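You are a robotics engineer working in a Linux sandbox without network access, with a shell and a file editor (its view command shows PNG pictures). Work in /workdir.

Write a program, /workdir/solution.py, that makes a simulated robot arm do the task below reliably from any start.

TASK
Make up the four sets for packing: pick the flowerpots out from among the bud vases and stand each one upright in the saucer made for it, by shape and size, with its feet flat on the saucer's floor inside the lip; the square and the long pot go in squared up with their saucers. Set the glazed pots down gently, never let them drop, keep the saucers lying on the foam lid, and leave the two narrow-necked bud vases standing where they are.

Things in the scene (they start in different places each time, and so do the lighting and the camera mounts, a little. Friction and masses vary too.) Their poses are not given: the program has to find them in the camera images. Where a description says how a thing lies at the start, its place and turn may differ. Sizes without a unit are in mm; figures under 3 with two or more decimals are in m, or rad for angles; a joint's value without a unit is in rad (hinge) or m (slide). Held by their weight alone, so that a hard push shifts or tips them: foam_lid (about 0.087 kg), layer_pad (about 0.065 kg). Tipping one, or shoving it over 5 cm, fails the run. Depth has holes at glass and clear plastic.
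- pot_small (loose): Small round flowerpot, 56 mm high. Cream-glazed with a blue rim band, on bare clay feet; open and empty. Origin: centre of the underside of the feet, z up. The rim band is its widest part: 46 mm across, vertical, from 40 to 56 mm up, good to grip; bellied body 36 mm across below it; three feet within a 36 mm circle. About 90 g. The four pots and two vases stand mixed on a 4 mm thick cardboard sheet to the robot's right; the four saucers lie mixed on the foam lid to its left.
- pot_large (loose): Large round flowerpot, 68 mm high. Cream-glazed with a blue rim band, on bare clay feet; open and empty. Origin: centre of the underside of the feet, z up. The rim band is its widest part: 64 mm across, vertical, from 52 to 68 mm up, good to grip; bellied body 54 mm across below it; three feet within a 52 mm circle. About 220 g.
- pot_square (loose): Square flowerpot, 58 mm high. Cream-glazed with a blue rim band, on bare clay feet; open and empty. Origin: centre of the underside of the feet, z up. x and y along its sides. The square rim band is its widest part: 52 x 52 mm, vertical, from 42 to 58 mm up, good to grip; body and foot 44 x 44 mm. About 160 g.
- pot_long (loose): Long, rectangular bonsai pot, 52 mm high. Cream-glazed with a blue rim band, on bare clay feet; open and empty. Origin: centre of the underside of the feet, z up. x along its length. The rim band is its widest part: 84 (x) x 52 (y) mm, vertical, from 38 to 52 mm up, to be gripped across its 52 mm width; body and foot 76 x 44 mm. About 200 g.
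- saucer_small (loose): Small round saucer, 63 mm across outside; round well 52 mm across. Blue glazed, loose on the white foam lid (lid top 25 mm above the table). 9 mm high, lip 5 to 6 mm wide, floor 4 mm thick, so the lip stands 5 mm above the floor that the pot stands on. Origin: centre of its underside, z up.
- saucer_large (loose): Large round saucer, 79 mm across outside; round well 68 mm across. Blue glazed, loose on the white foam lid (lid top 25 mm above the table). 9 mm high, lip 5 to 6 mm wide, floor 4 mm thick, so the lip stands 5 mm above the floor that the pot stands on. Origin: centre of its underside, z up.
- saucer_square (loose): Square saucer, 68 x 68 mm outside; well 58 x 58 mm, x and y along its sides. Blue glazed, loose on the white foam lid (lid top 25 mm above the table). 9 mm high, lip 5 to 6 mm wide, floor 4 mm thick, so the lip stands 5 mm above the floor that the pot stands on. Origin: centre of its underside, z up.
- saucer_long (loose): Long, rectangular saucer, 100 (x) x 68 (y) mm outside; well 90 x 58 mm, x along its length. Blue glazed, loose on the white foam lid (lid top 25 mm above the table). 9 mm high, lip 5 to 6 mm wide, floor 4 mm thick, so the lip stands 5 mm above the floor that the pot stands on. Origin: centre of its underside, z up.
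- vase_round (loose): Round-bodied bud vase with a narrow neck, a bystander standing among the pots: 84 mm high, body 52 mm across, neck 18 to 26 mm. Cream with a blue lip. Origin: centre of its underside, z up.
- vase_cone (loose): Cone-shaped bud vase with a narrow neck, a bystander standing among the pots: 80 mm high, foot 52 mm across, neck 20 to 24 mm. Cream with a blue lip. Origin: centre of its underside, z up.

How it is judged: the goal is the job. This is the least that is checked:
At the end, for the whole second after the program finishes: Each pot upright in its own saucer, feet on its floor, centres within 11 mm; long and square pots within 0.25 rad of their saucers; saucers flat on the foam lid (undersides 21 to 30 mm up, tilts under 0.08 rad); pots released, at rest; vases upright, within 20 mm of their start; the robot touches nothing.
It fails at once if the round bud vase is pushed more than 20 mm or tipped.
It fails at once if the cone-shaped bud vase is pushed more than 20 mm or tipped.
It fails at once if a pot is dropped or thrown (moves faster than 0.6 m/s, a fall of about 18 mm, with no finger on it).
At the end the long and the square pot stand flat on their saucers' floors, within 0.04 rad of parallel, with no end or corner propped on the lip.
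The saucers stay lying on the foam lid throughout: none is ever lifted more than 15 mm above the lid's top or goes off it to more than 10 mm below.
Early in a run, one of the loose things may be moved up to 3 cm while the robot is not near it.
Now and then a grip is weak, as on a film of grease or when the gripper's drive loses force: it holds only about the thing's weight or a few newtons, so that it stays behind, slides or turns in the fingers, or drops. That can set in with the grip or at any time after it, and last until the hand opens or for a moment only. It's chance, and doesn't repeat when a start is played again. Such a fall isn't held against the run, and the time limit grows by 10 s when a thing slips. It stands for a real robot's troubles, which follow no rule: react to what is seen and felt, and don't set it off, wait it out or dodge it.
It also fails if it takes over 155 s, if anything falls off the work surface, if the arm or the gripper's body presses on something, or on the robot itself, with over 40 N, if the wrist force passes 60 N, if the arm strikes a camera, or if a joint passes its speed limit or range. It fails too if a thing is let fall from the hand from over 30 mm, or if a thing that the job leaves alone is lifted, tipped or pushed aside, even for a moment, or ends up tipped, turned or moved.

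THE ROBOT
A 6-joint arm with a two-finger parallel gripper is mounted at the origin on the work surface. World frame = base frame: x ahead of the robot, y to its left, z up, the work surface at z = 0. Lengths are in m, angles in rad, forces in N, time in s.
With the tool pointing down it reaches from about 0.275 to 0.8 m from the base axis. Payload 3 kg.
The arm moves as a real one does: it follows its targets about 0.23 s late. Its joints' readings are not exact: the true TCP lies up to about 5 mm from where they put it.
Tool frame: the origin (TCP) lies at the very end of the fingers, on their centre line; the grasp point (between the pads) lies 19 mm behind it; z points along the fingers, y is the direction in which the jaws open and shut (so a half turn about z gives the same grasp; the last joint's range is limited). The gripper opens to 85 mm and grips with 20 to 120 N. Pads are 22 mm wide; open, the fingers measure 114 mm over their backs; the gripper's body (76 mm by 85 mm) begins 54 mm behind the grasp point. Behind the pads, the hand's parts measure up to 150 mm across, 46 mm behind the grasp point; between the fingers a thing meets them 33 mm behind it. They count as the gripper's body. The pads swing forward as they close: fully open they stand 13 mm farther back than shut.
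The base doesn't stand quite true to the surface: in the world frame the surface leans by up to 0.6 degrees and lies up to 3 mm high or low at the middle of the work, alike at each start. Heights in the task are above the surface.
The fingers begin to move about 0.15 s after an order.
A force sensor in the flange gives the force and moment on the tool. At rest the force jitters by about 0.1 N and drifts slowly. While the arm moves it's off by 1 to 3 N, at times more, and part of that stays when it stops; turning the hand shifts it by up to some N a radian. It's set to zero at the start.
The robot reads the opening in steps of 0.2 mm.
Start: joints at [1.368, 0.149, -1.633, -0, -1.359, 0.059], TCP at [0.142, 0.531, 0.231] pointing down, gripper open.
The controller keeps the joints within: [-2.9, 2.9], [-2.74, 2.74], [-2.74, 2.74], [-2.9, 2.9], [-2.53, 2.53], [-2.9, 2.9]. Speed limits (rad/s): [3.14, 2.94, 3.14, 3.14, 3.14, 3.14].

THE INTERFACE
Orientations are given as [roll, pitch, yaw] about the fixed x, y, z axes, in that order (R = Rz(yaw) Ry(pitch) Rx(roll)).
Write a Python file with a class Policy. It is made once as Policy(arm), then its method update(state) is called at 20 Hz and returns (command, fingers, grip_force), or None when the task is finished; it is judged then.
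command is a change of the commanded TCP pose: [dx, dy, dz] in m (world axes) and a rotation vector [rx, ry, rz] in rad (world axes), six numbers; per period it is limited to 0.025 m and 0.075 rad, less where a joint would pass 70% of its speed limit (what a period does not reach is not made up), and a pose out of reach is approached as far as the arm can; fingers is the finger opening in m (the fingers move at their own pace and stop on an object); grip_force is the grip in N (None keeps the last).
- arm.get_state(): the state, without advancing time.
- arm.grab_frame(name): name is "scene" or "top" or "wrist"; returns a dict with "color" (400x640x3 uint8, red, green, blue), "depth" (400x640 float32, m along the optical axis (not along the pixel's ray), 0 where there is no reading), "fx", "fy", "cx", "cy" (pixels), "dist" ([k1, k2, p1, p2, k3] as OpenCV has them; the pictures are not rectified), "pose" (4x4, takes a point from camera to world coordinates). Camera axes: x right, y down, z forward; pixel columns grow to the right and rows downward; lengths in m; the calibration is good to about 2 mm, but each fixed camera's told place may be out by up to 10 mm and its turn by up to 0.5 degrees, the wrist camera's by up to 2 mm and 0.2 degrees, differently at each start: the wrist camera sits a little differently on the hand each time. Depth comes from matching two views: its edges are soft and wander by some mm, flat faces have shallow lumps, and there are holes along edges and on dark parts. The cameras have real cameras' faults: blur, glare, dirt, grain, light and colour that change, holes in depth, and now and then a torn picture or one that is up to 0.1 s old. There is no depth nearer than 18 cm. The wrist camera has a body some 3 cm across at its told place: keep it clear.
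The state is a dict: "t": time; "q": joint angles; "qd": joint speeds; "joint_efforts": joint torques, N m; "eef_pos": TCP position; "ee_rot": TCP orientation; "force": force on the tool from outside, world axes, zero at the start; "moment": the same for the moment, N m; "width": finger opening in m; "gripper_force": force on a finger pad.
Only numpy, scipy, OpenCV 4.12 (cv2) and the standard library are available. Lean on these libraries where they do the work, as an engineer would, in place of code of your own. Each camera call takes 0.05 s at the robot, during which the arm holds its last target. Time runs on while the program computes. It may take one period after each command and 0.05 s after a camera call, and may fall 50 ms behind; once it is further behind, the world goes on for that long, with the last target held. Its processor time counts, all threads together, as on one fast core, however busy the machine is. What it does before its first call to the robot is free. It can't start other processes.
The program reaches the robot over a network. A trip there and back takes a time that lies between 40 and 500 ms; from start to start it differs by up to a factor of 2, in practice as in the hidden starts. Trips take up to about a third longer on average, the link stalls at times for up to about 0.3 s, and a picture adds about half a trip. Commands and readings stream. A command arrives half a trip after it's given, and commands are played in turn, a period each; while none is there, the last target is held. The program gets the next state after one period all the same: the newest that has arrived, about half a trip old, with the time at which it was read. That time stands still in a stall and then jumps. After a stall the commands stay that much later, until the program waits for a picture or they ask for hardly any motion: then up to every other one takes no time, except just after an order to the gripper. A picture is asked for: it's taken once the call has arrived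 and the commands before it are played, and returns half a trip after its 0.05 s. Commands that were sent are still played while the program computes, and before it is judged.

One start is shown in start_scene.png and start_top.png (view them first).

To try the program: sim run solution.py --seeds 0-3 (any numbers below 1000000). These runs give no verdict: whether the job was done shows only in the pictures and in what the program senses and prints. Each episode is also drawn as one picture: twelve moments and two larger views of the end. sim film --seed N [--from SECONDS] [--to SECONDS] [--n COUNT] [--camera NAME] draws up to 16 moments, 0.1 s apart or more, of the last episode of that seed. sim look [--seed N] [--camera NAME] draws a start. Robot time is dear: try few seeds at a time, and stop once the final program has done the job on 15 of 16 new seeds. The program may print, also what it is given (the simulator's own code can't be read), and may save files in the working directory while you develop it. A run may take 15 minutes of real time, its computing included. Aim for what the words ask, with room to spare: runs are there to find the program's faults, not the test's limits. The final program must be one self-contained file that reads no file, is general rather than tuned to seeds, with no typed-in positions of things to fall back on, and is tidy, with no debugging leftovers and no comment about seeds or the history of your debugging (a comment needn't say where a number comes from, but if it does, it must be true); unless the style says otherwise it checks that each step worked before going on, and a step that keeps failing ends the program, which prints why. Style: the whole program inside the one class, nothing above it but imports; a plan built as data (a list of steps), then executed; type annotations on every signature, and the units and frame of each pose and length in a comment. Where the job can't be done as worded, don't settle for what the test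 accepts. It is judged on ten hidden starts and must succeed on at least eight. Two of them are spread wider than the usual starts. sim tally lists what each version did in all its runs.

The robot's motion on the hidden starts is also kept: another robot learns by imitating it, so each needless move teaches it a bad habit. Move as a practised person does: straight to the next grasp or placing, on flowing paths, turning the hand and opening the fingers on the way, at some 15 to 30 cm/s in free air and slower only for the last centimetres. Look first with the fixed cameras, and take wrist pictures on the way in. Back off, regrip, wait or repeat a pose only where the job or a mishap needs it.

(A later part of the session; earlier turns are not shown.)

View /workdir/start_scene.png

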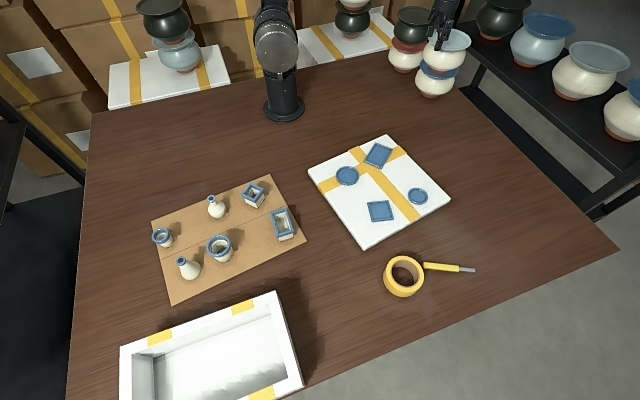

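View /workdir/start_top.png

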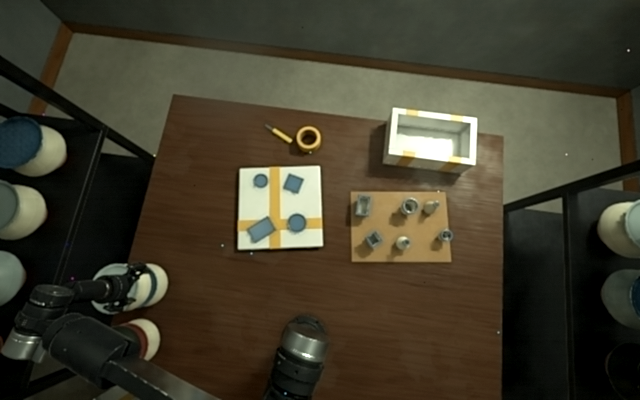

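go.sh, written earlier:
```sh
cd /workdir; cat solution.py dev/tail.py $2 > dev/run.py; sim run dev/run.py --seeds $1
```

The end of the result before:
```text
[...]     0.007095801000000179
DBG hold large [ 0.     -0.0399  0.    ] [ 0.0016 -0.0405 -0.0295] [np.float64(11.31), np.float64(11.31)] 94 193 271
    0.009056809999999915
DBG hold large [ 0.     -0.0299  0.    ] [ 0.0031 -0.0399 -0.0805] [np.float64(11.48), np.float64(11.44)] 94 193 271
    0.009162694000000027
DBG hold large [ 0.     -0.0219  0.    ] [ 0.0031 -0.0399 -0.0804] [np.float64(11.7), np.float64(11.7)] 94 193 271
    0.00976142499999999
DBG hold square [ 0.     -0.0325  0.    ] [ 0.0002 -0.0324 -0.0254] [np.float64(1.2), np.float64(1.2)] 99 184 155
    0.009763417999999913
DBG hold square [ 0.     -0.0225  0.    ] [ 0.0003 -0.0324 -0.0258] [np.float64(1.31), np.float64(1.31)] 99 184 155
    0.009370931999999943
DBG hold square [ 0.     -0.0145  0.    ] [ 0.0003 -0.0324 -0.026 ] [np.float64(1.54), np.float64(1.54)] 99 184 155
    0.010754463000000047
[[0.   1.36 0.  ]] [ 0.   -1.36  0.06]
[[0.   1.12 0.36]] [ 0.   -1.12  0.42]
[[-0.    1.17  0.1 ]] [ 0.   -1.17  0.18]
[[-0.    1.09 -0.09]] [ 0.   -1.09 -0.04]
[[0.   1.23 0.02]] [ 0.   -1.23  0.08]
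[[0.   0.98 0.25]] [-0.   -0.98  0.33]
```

```bash
cd /workdir && python3 - <<'E'
s=open('solution.py').read()
def rep(a,b,n=1):
    global s
    assert s.count(a)>=1,a
    s=s.replace(a,b)
rep("from collections import Counter","from collections import Counter, deque")
rep("""        self.velocity = np.zeros(5)            # its rate, per s
""","""        self.velocity = np.zeros(5)            # its rate, per s
        self.sent = np.zeros(5)                # the pose that the commands so far add up to
        self.forces: deque = deque(maxlen=15)  # N, world frame: the latest upward forces on the tool
""")
rep("""        self.state = state
        before = self.pose.copy()
        try:
            next(self.program)
        except StopIteration:
            return None
        turn = self._hand_frame(self.pose) * self._hand_frame(before).inv()
        return np.r_[self.pose[:3] - before[:3], turn.as_rotvec()], self.opening, self.GRIP_FORCE
""","""            self.sent = self.pose.copy()
        self.state = state
        self.forces.append(state["force"][2])
        try:
            next(self.program)
        except StopIteration:
            return None
        move = self.pose - self.sent
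        move *= self.MAX_MOVE / max(np.hypot(self._span(move), move[2]), self.MAX_MOVE)
        turn = self._hand_frame(self.sent + move) * self._hand_frame(self.sent).inv()
        self.sent += move
        return np.r_[move[:3], turn.as_rotvec()], self.opening, self.GRIP_FORCE
""")
rep("""    TURN_ARM = 0.25 ""","""    MAX_MOVE = 0.02       # m per period
    TURN_ARM = 0.25 """)
rep("""                self.held = name
""","""                self.held = name
                self.opening = self.state["width"] - 0.004  # so that the fingers cannot shut over a pot that slips out
""")
a=s.index("    def _check_hold(");b=s.index("    def _set_down(")
s=s[:a]+'''    def _watch(self) -> None:
        """Draws the hand back and raises a failure if the pot has gone or the hand has come down on something."""
        lost = self.held is not None and self.state["width"] < self.opening + 0.001 and self.state["gripper_force"] < 0.3
        bumped = self.pose[2] < self.state["eef_pos"][2] - 0.002 and self._pressure() > 12.0
        if lost or bumped:
            self.pose[2] = max(self.pose[2], self.state["eef_pos"][2] + 0.01)
            self.velocity[2] = max(self.velocity[2], 0.0)
        if lost:
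            self.held = None
            self.last_held = self.state["eef_pos"][:2].copy()
            raise self.Failure("it slipped out of the fingers")
        if bumped:
            self.forces.clear()
            raise self.Failure("the hand came down on something")

    def _pressure(self) -> float:
        """How much harder (N) the tool is pushed upwards than it has been lately."""
        return self.forces[-1] - np.median(self.forces) if self.forces else 0.0

'''+s[b:]
rep("self._check_hold()","self._watch()")
rep("""        forces = []
        while self.pose[2] > landing - 0.006:
            forces.append(self.state["force"][2])
""","""        while self.pose[2] > landing - 0.006:
""")
rep("forces[-1] - np.median(forces) > (3.5","self._pressure() > (3.5")
rep("np.round(forces[-5:], 1)","np.round(list(self.forces)[-5:], 1), self.state['gripper_force']")
rep("gate=gate, speed=0.1)","gate=gate, speed=0.08)")
rep("""                raise self.Failure("the arm did not get there")
""","""                self.sent = self.pose.copy()
                raise self.Failure("the arm did not get there")
            self._watch()
""")
rep("""        points = strip[first + 4:last - 3][(valid & ~low)[first + 4:last - 3]] @ self.mount[:3, :3].T + self.mount[:3, 3]
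""","""        solid = ndimage.binary_erosion(valid & ~low, np.ones((5, 1)))
        points = strip[first:last][solid[first:last]] @ self.mount[:3, :3].T + self.mount[:3, 3]
""")
rep("[0.02, 0.15]","[0.02, 0.1]");rep("[0.0, 0.003, 0.07]","[0.0, 0.003, 0.08]")
open('solution.py','w').write(s)
E
OMP_NUM_THREADS=1 python3 dev/t4.py | grep hold; sh dev/go.sh 1-3 > dev/out.txt; cat dev/out.txt
```

```text
DBG hold long [ 0.     -0.0263  0.    ] [ 0.0012 -0.0266 -0.0122] [np.float64(0.98), np.float64(0.98)] 82 200 140
DBG hold long [ 0.     -0.0163  0.    ] [ 0.0013 -0.0265 -0.0163] [np.float64(1.1), np.float64(1.1)] 82 200 140
DBG hold long [ 0.     -0.0083  0.    ] [ 0.0013 -0.0265 -0.015 ] [np.float64(1.33), np.float64(1.33)] 82 200 140
DBG hold small [ 0.     -0.0314  0.    ] [ 0.0018 -0.0296 -0.0174] [np.float64(0.33), np.float64(0.33)] 105 179 45
DBG hold small [ 0.     -0.0214  0.    ] [ 0.0018 -0.0296 -0.0176] [np.float64(0.4), np.float64(0.4)] 105 179 45
DBG hold small [ 0.     -0.0134  0.    ] [ 0.002  -0.0294 -0.0187] [np.float64(0.63), np.float64(0.63)] 105 179 45
DBG hold large [ 0.     -0.0399  0.    ] [ 0.0006 -0.0411  0.0207] [np.float64(5.23), np.float64(5.1)] 94 193 234
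DBG hold large [ 0.     -0.0299  0.    ] [ 0.0015 -0.0409 -0.0083] [np.float64(30.71), np.float64(5.23)] 94 193 234
DBG hold large [ 0.     -0.0219  0.    ] [ 0.0024 -0.0406 -0.0381] [np.float64(5.52), np.float64(5.46)] 94 193 234
DBG hold square [ 0.     -0.0325  0.    ] [ 0.0003 -0.0324 -0.0261] [np.float64(1.34), np.float64(1.34)] 99 184 119
DBG hold square [ 0.     -0.0225  0.    ] [ 0.0003 -0.0324 -0.0266] [np.float64(1.46), np.float64(1.46)] 99 184 119
DBG hold square [ 0.     -0.0145  0.    ] [ 0.0003 -0.0324 -0.0268] [np.float64(1.68), np.float64(1.68)] 99 184 119
seed 1: ran (41.51 s, 0.62 s of it while the program computed)
  peaks (forces smoothed over 0.04 s; joint_speed as a share of its limit): {'wrist_N': 26.87, 'joint_speed': 0.21}
  printed:
    DBG look {'pot_small': 0.5, 'pot_large': 0.36, 'pot_square': 0.35, 'pot_long': 0.45, 'vase_a': 0.52, 'vase_b': 0.46}
    ID cf0adfa3
    DBG saucers [0.82, 0.83, 0.68, 0.0]
    DBG saucers [0.82, 0.83, 0.68, 0.62]
    DBG saucers [0.82, 0.83, 0.68, 0.74]
    DBG choose pot_large [ 0.533 -0.048  0.043  0.619  0.   ] clear [0.0486]
    DBG see pot_large [528.6 -45.5] 0.000 z 0.0056 sc 0.88 d 0.0049 sk 0.000 w 0
    DBG see pot_large [528.5 -45.6] 0.000 z 0.0055 sc 0.80 d 0.0001 sk 0.000 w 1
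    DBG see pot_small [ 651.  -115.1] 0.000 z 0.0064 sc 0.87 d 0.0052 sk 0.000 w 0
    DBG choose pot_large [ 0.528 -0.046  0.044  0.619  0.   ] clear [0.0482]
    DBG choose pot_large [ 0.353  0.391  0.069  0.794 -0.   ] clear [0.1]
    DBG see saucer_large [352.1 390.8] 0.000 z 0.0247 sc 0.59 d 0.0006 sk 0.000 w 1
    DBG hold large [-0.0007 -0.0401  0.    ] [-0.0004 -0.0408  0.0112] [np.float64(3.14), np.float64(3.11)] 95 200 206
    DBG choose pot_large [ 0.352  0.391  0.069  0.794 -0.   ] clear [0.1]
    DBG touch large above -0.0007 cmd -0.0030 [-1.5 -2.  -2.  -2.3  3. ] 25.471860766410828
    DBG choose pot_small [ 0.651 -0.115  0.037 -0.079  0.   ] clear [0.0403]
    DBG see pot_large [351.5 392. ] 0.000 z 0.0282 sc 0.86 d 0.0013 sk 0.000 w 0
    DBG see saucer_large [351.6 391. ] 0.000 z 0.0246 sc 0.44 d 0.0005 sk 0.000 w 1
    DBG fault large off 0.0010 skew 0.000 tilt 0.008 dz -0.0009 score 0.86 0.44
    DBG choose pot_small [ 0.651 -0.115  0.037 -0.15   0.   ] clear [0.0374]
    DBG see pot_small [ 652.7 -116.9] 0.000 z 0.0061 sc 0.83 d 0.0025 sk 0.000 w 1
    DBG see vase_a [ 567.2 -216.4] 0.000 z 0.0086 sc 0.82 d 0.0030 sk 0.000 w 0
    DBG choose pot_small [ 0.653 -0.117  0.036 -0.15   0.   ] clear [0.0387]
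    DBG choose pot_small [ 0.572  0.312  0.061  0.374 -0.   ] clear [0.1]
    DBG see saucer_small [571.7 308.6] 0.000 z 0.0250 sc 0.66 d 0.0028 sk 0.000 w 1
    DBG hold small [-0.0003 -0.0315  0.    ] [ 0.0017 -0.0287 -0.023 ] [np.float64(0.25), np.float64(0.25)] 106 180 25
    DBG choose pot_small [ 0.57   0.308  0.061  0.374 -0.   ] clear [0.1]
    DBG touch small above -0.0010 cmd -0.0033 [-0.5 -0.7 -0.   0.2  3.9] 23.010287107899785
    DBG choose pot_square [ 0.42  -0.161  0.035  0.524  0.   ] clear [0.0442]
    DBG see pot_small [569.9 309.8] 0.000 z 0.0285 sc 0.88 d 0.0022 sk 0.000 w 0
    DBG see saucer_square [481.5 451.6] 1.480 z 0.0250 sc 0.87 d 0.0026 sk -0.010 w 1
    DBG see saucer_small [571.2 309. ] 0.000 z 0.0250 sc 0.57 d 0.0007 sk 0.000 w 1
    DBG fault small off 0.0015 skew 0.000 tilt 0.014 dz -0.0011 score 0.88 0.57
    DBG choose pot_square [ 0.42  -0.161  0.035  0.524  0.   ] clear [0.0442]
    DBG see pot_square [ 413.7 -157.7] 0.448 z 0.0063 sc 0.78 d 0.0071 sk 0.075 w 0
    DBG see pot_square [ 413.6 -157.8] 0.448 z 0.0064 sc 0.88 d 0.0002 sk 0.001 w 1
    DBG see pot_long [ 514.8 -293.3] 2.005 z 0.0076 sc 0.57 d 0.0058 sk -0.041 w 0
    DBG choose pot_square [ 0.414 -0.158  0.038  0.448  0.   ] clear [0.0398]
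    DBG choose pot_square [ 0.482  0.452  0.062  1.477 -0.   ] clear [0.0405]
    DBG see saucer_square [482.2 452. ] 1.480 z 0.0244 sc 0.60 d 0.0007 sk -0.003 w 1
    DBG hold square [-0.0002 -0.0323  0.    ] [-0.0003 -0.032  -0.0219] [np.float64(1.53), np.float64(1.53)] 100 185 117
    DBG choose pot_square [ 0.482  0.452  0.061  1.478 -0.   ] clear [0.0407]
    DBG touch square above 0.0004 cmd -0.0020 [-1.4 -1.  -0.8 -1.3  5.3] 24.022294878959656
    DBG choose pot_long [ 0.515 -0.293  0.033 -1.137  0.   ] clear [0.0134]
    DBG see pot_square [481.5 453.1] 1.478 z 0.0290 sc 0.85 d 0.0013 sk -0.001 w 0
    DBG see saucer_square [482.4 452.1] 1.492 z 0.0243 sc 0.39 d 0.0003 sk -0.015 w 1
    DBG fault square off 0.0014 skew 0.000 tilt 0.009 dz 0.0002 score 0.85 0.39
    DBG choose pot_long [ 0.515 -0.293  0.033 -1.137  0.   ] clear [0.0134]
    DBG see pot_long [ 516.1 -296.1] 2.003 z 0.0077 sc 0.87 d 0.0031 sk 0.002 w 1
    DBG see vase_a [ 569.2 -214.4] 0.000 z 0.0098 sc 0.61 d 0.0029 sk 0.000 w 1
    DBG see vase_b [ 392.1 -288.9] 0.000 z 0.0050 sc 0.79 d 0.0055 sk 0.000 w 0
    DBG choose pot_long [ 0.516 -0.296  0.033 -1.138  0.   ] clear [0.0168]
    DBG choose pot_long [0.415 0.203 0.056 1.091 0.   ] clear [0.1]
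    DBG see saucer_long [414.3 202.8] 1.097 z 0.0254 sc 0.42 d 0.0005 sk -0.006 w 1
    DBG hold long [-0.0001 -0.0264 -0.    ] [ 0.0007 -0.0265 -0.013 ] [np.float64(1.1), np.float64(1.1)] 83 200 135
    DBG choose pot_long [0.414 0.202 0.056 1.091 0.   ] clear [0.1]
    DBG touch long above 0.0005 cmd -0.0020 [-1.6 -1.4 -1.6  1.4  4.2] 23.98120880126953
    DBG see pot_long [413.3 204. ] 1.092 z 0.0300 sc 0.87 d 0.0015 sk -0.001 w 0
    DBG see saucer_long [414.7 202.9] 1.098 z 0.0254 sc 0.40 d 0.0004 sk -0.007 w 1
    DBG fault long off 0.0018 skew 0.000 tilt 0.006 dz 0.0001 score 0.87 0.40
    All four pots stand in their saucers.
seed 2: ran (42.08 s, 0.31 s of it while the program computed)
  peaks (forces smoothed over 0.04 s; joint_speed as a share of its limit): {'wrist_N': 17.54, 'joint_speed': 0.19}
  printed:
    DBG look {'pot_small': 0.41, 'pot_large': 0.47, 'pot_square': 0.43, 'pot_long': 0.43, 'vase_a': 0.52, 'vase_b': 0.49}
    ID 10e72f2f
    DBG saucers [0.82, 0.77, 0.76, 0.75]
    DBG choose pot_square [ 0.599 -0.16   0.035  1.047  0.   ] clear [0.0249]
    DBG see pot_square [ 606.8 -164.3] 0.988 z 0.0058 sc 0.83 d 0.0094 sk 0.060 w 0
    DBG see pot_square [ 606.9 -164.5] 0.984 z 0.0058 sc 0.84 d 0.0003 sk 0.003 w 1
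    DBG see vase_a [ 510.7 -120. ] 0.000 z 0.0032 sc 0.79 d 0.0089 sk 0.000 w 0
    DBG choose pot_square [ 0.607 -0.165  0.037  0.986  0.   ] clear [0.0267]
    DBG choose pot_square [ 0.608  0.323  0.061  1.001 -0.   ] clear [0.1]
    DBG see saucer_square [608.9 318.9] 1.010 z 0.0241 sc 0.57 d 0.0035 sk -0.009 w 1
    DBG hold square [-0.0004 -0.0323  0.    ] [-0.0014 -0.032  -0.0018] [np.float64(1.46), np.float64(1.46)] 101 185 120
    DBG choose pot_square [ 0.61   0.32   0.061  1.003 -0.   ] clear [0.1]
    DBG touch square above 0.0003 cmd -0.0024 [-1.8 -2.6 -2.4 -2.3  3.4] 24.082626700401306
    DBG choose pot_small [ 0.461 -0.205  0.034  0.13   0.   ] clear [0.0229]
    DBG see pot_square [609.6 320.2] 0.995 z 0.0289 sc 0.85 d 0.0015 sk 0.007 w 0
    DBG see saucer_square [609.1 318.9] 1.020 z 0.0240 sc 0.35 d 0.0002 sk -0.017 w 1
    DBG fault square off 0.0014 skew 0.008 tilt 0.002 dz 0.0003 score 0.85 0.35
    DBG choose pot_small [ 0.461 -0.205  0.034  0.054  0.   ] clear [0.0205]
    DBG see pot_small [ 468.5 -211.7] 0.000 z 0.0059 sc 0.86 d 0.0102 sk 0.000 w 0
    DBG see pot_small [ 468.6 -211.6] 0.000 z 0.0059 sc 0.91 d 0.0001 sk 0.000 w 1
    DBG see pot_long [ 562.5 -268.4] 2.436 z 0.0071 sc 0.62 d 0.0108 sk -0.080 w 0
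    DBG see vase_a [ 510.2 -118. ] 0.000 z 0.0039 sc 0.78 d 0.0021 sk 0.000 w 1
    DBG choose pot_small [ 0.469 -0.212  0.036  0.054  0.   ] clear [0.0184]
    DBG choose pot_small [ 0.603  0.151  0.06   0.228 -0.   ] clear [0.1]
    DBG see saucer_small [600.6 148.3] 0.000 z 0.0250 sc 0.73 d 0.0036 sk 0.000 w 1
    DBG hold small [-0.0004 -0.0314  0.    ] [ 0.0006 -0.0287 -0.0141] [np.float64(0.42), np.float64(0.42)] 107 181 46
    DBG choose pot_small [ 0.6    0.148  0.061  0.228 -0.   ] clear [0.1]
    DBG touch small above -0.0007 cmd -0.0030 [-1.  -1.  -1.  -1.1  2.6] 22.965693147853017
    DBG choose pot_large [ 0.511 -0.395  0.043 -0.644  0.   ] clear [0.0466]
    DBG see pot_small [599.7 148.5] 0.000 z 0.0285 sc 0.87 d 0.0009 sk 0.000 w 0
    DBG see saucer_small [600.4 148.3] 0.000 z 0.0249 sc 0.51 d 0.0003 sk 0.000 w 1
    DBG fault small off 0.0007 skew 0.000 tilt 0.006 dz -0.0008 score 0.87 0.51
    DBG choose pot_large [ 0.511 -0.395  0.043 -0.545  0.   ] clear [0.0455]
    DBG see pot_large [ 519.4 -401.3] 0.000 z 0.0077 sc 0.87 d 0.0106 sk 0.000 w 0
    DBG see pot_large [ 519.3 -401.6] 0.000 z 0.0077 sc 0.84 d 0.0003 sk 0.000 w 1
    DBG choose pot_large [ 0.519 -0.402  0.046 -0.545  0.   ] clear [0.0474]
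    DBG choose pot_large [ 0.417  0.341  0.068  0.676 -0.   ] clear [0.1]
    DBG see saucer_large [415.8 340.6] 0.000 z 0.0239 sc 0.64 d 0.0011 sk 0.000 w 1
    DBG hold large [-0.0004 -0.04    0.    ] [ 0.0007 -0.0411 -0.0125] [np.float64(0.98), np.float64(0.98)] 94 200 234
    DBG choose pot_large [ 0.415  0.34   0.068  0.676 -0.   ] clear [0.1]
    DBG touch large above -0.0007 cmd -0.0033 [-0.9 -1.3 -1.2  1.5  4.2] 25.372198009863496
    DBG choose pot_long [ 0.562 -0.268  0.032 -0.706  0.   ] clear [0.1]
    DBG see pot_large [415.6 340.2] 0.000 z 0.0275 sc 0.84 d 0.0005 sk 0.000 w 0
    DBG see saucer_large [414.9 340.5] 0.000 z 0.0239 sc 0.43 d 0.0009 sk 0.000 w 1
    DBG fault large off 0.0008 skew 0.000 tilt 0.005 dz -0.0008 score 0.84 0.43
    DBG choose pot_long [ 0.562 -0.268  0.032 -0.706  0.   ] clear [0.1]
    DBG see pot_long [ 562.7 -269.5] 2.434 z 0.0068 sc 0.82 d 0.0011 sk 0.002 w 1
    DBG choose pot_long [ 0.563 -0.269  0.032 -0.707  0.   ] clear [0.1]
    DBG choose pot_long [0.4   0.191 0.055 0.814 0.   ] clear [0.067]
    DBG see saucer_long [398.  190.2] 0.796 z 0.0246 sc 0.37 d 0.0023 sk 0.018 w 1
    DBG hold long [-0.0001 -0.0263 -0.    ] [ 0.0005 -0.0264 -0.0099] [np.float64(1.31), np.float64(1.31)] 83 200 127
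    DBG choose pot_long [0.398 0.19  0.055 0.813 0.   ] clear [0.0695]
    DBG touch long above 0.0004 cmd -0.0020 [-2.2 -2.2 -2.4  1.   4.1] 24.12939816713333
    DBG see pot_long [398.3 190.7] 0.813 z 0.0291 sc 0.92 d 0.0006 sk -0.000 w 0
    DBG see saucer_long [398.9 189.7] 0.811 z 0.0244 sc 0.44 d 0.0010 sk 0.002 w 1
    DBG fault long off 0.0012 skew 0.000 tilt 0.004 dz 0.0002 score 0.92 0.44
    All four pots stand in their saucers.
seed 3: ran (41.67 s, 0.51 s of it while the program computed)
  peaks (forces smoothed over 0.04 s; joint_speed as a share of its limit): {'wrist_N': 20.64, 'joint_speed': 0.35}
  printed:
    DBG look {'pot_small': 0.46, 'pot_large': 0.31, 'pot_square': 0.38, 'pot_long': 0.42, 'vase_a': 0.58, 'vase_b': 0.54}
    ID 3ebfc948
    DBG saucers [0.72, 0.82, 0.72, 0.89]
    DBG choose pot_large [ 0.508 -0.065  0.043  0.405  0.   ] clear [0.0216]
    DBG see pot_large [511.5 -62.2] 0.000 z 0.0057 sc 0.82 d 0.0042 sk 0.000 w 0
    DBG see pot_large [511.5 -62.2] 0.000 z 0.0055 sc 0.84 d 0.0001 sk 0.000 w 1
    DBG see pot_long [ 579.4 -161.5] 1.182 z 0.0065 sc 0.87 d 0.0050 sk -0.004 w 0
    DBG see vase_b [590.1 -27.7] 0.000 z 0.0044 sc 0.84 d 0.0021 sk 0.000 w 0
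    DBG choose pot_large [ 0.511 -0.062  0.044  0.405  0.   ] clear [0.022]
    DBG choose pot_large [ 0.426  0.421  0.069  0.754 -0.   ] clear [0.1]
    DBG see saucer_large [425.7 420.1] 0.000 z 0.0245 sc 0.67 d 0.0008 sk 0.000 w 1
    DBG hold large [-0.0005 -0.0398  0.    ] [ 0.     -0.0399 -0.0069] [np.float64(1.29), np.float64(1.29)] 95 200 234
    DBG choose pot_large [ 0.426  0.42   0.069  0.754 -0.   ] clear [0.1]
    DBG touch large above -0.0013 cmd -0.0035 [-3.  -3.2 -2.6 -3.   2.9] 27.502667569206096
    DBG choose pot_long [ 0.579 -0.161  0.032  1.182  0.   ] clear [0.0418]
    DBG see pot_large [425.5 420. ] 0.000 z 0.0282 sc 0.81 d 0.0002 sk 0.000 w 0
    DBG see saucer_long [569.7 387.8] 3.015 z 0.0243 sc 0.78 d 0.0003 sk -0.004 w 1
    DBG see saucer_large [425.1 420. ] 0.000 z 0.0244 sc 0.45 d 0.0006 sk 0.000 w 1
    DBG fault large off 0.0004 skew 0.000 tilt 0.004 dz -0.0007 score 0.81 0.45
    DBG choose pot_long [ 0.579 -0.161  0.032  1.182  0.   ] clear [0.0418]
    DBG see pot_long [ 579.  -163.6] 1.183 z 0.0066 sc 0.88 d 0.0022 sk -0.000 w 1
    DBG choose pot_long [ 0.579 -0.164  0.032  1.183  0.   ] clear [0.0421]
    DBG choose pot_long [ 0.57   0.388  0.055 -0.129 -0.   ] clear [0.0956]
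    DBG see saucer_long [570.5 385.7] 3.006 z 0.0247 sc 0.44 d 0.0023 sk 0.007 w 1
    DBG hold long [-0.0003 -0.0264  0.    ] [-0.0002 -0.0258 -0.008 ] [np.float64(1.33), np.float64(1.33)] 84 200 120
    DBG choose pot_long [ 0.571  0.386  0.056 -0.129 -0.   ] clear [0.0965]
    DBG touch long above 0.0004 cmd -0.0020 [-2.2 -2.  -2.4 -1.3  2.4] 23.991336822509766
    DBG choose pot_square [ 0.451 -0.2    0.035 -1.178  0.   ] clear [0.0652]
    DBG see pot_long [570.1 386.6] 3.011 z 0.0295 sc 0.89 d 0.0010 sk 0.001 w 0
    DBG see saucer_square [588.4 269.1] 0.835 z 0.0244 sc 0.87 d 0.0020 sk 0.004 w 1
    DBG see saucer_long [570.6 385.4] 3.024 z 0.0246 sc 0.47 d 0.0003 sk -0.011 w 1
    DBG fault long off 0.0014 skew 0.002 tilt 0.001 dz 0.0004 score 0.89 0.47
    DBG choose pot_square [ 0.451 -0.2    0.035 -1.178  0.   ] clear [0.0652]
    DBG see pot_square [ 454.3 -199.9] 0.190 z 0.0067 sc 0.83 d 0.0037 sk 0.203 w 0
    DBG see pot_square [ 454.1 -200.2] 0.194 z 0.0067 sc 0.84 d 0.0003 sk -0.004 w 1
    DBG see pot_small [ 521.9 -281.7] 0.000 z 0.0075 sc 0.58 d 0.0038 sk 0.000 w 0
    DBG choose pot_square [ 0.454 -0.2    0.038 -1.379  0.   ] clear [0.0557]
    DBG choose pot_square [ 0.588  0.269  0.061 -0.735 -0.   ] clear [0.0302]
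    DBG see saucer_square [587.4 268. ] 0.830 z 0.0254 sc 0.44 d 0.0014 sk 0.006 w 1
    DBG hold square [-0.0002 -0.0323  0.    ] [ 0.0006 -0.0316 -0.0379] [np.float64(1.5), np.float64(1.5)] 99 185 106
    DBG choose pot_square [ 0.587  0.268  0.062 -0.735 -0.   ] clear [0.0295]
    DBG touch square above 0.0001 cmd -0.0023 [-2.  -2.1 -2.4 -1.9  4.2] 24.017727971076965
    DBG choose pot_small [ 0.522 -0.282  0.038 -0.735  0.   ] clear [0.0513]
    DBG see pot_square [587.6 269.3] 0.840 z 0.0298 sc 0.84 d 0.0012 sk -0.005 w 0
    DBG see saucer_square [587.3 267.9] 0.847 z 0.0252 sc 0.47 d 0.0002 sk -0.011 w 1
    DBG fault square off 0.0014 skew 0.004 tilt 0.006 dz 0.0001 score 0.84 0.47
    DBG choose pot_small [ 0.522 -0.282  0.038 -0.735  0.   ] clear [0.0513]
    DBG see pot_small [ 521.9 -283.6] 0.000 z 0.0074 sc 0.82 d 0.0019 sk 0.000 w 1
    DBG see vase_a [ 637.6 -292.7] 0.000 z 0.0107 sc 0.72 d 0.0050 sk 0.000 w 0
    DBG choose pot_small [ 0.522 -0.284  0.038 -0.735  0.   ] clear [0.0519]
    DBG choose pot_small [ 0.392  0.315  0.06   0.312 -0.   ] clear [0.0204]
    DBG see saucer_small [390.5 314.6] 0.000 z 0.0250 sc 0.70 d 0.0011 sk 0.000 w 1
    DBG hold small [-0.0002 -0.0315  0.    ] [ 0.0026 -0.0314 -0.0684] [np.float64(0.93), np.float64(0.93)] 103 179 49
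    DBG choose pot_small [ 0.388  0.314  0.061  0.312 -0.   ] clear [0.022]
    DBG touch small above -0.0009 cmd -0.0038 [-1.3 -1.1 -1.  -0.9  2.6] 22.93564036488533
    DBG see pot_small [388.3 314.7] 0.000 z 0.0285 sc 0.89 d 0.0023 sk 0.000 w 0
    DBG see saucer_small [389.9 315.3] 0.000 z 0.0247 sc 0.55 d 0.0010 sk 0.000 w 1
    DBG fault small off 0.0017 skew 0.000 tilt 0.012 dz -0.0007 score 0.89 0.55
    All four pots stand in their saucers.
seed 1 drawn, picture: /workdir/pics/film_19_1.png
seed 2 drawn, picture: /workdir/pics/film_19_2.png
seed 3 drawn, picture: /workdir/pics/film_19_3.png
3 run
```

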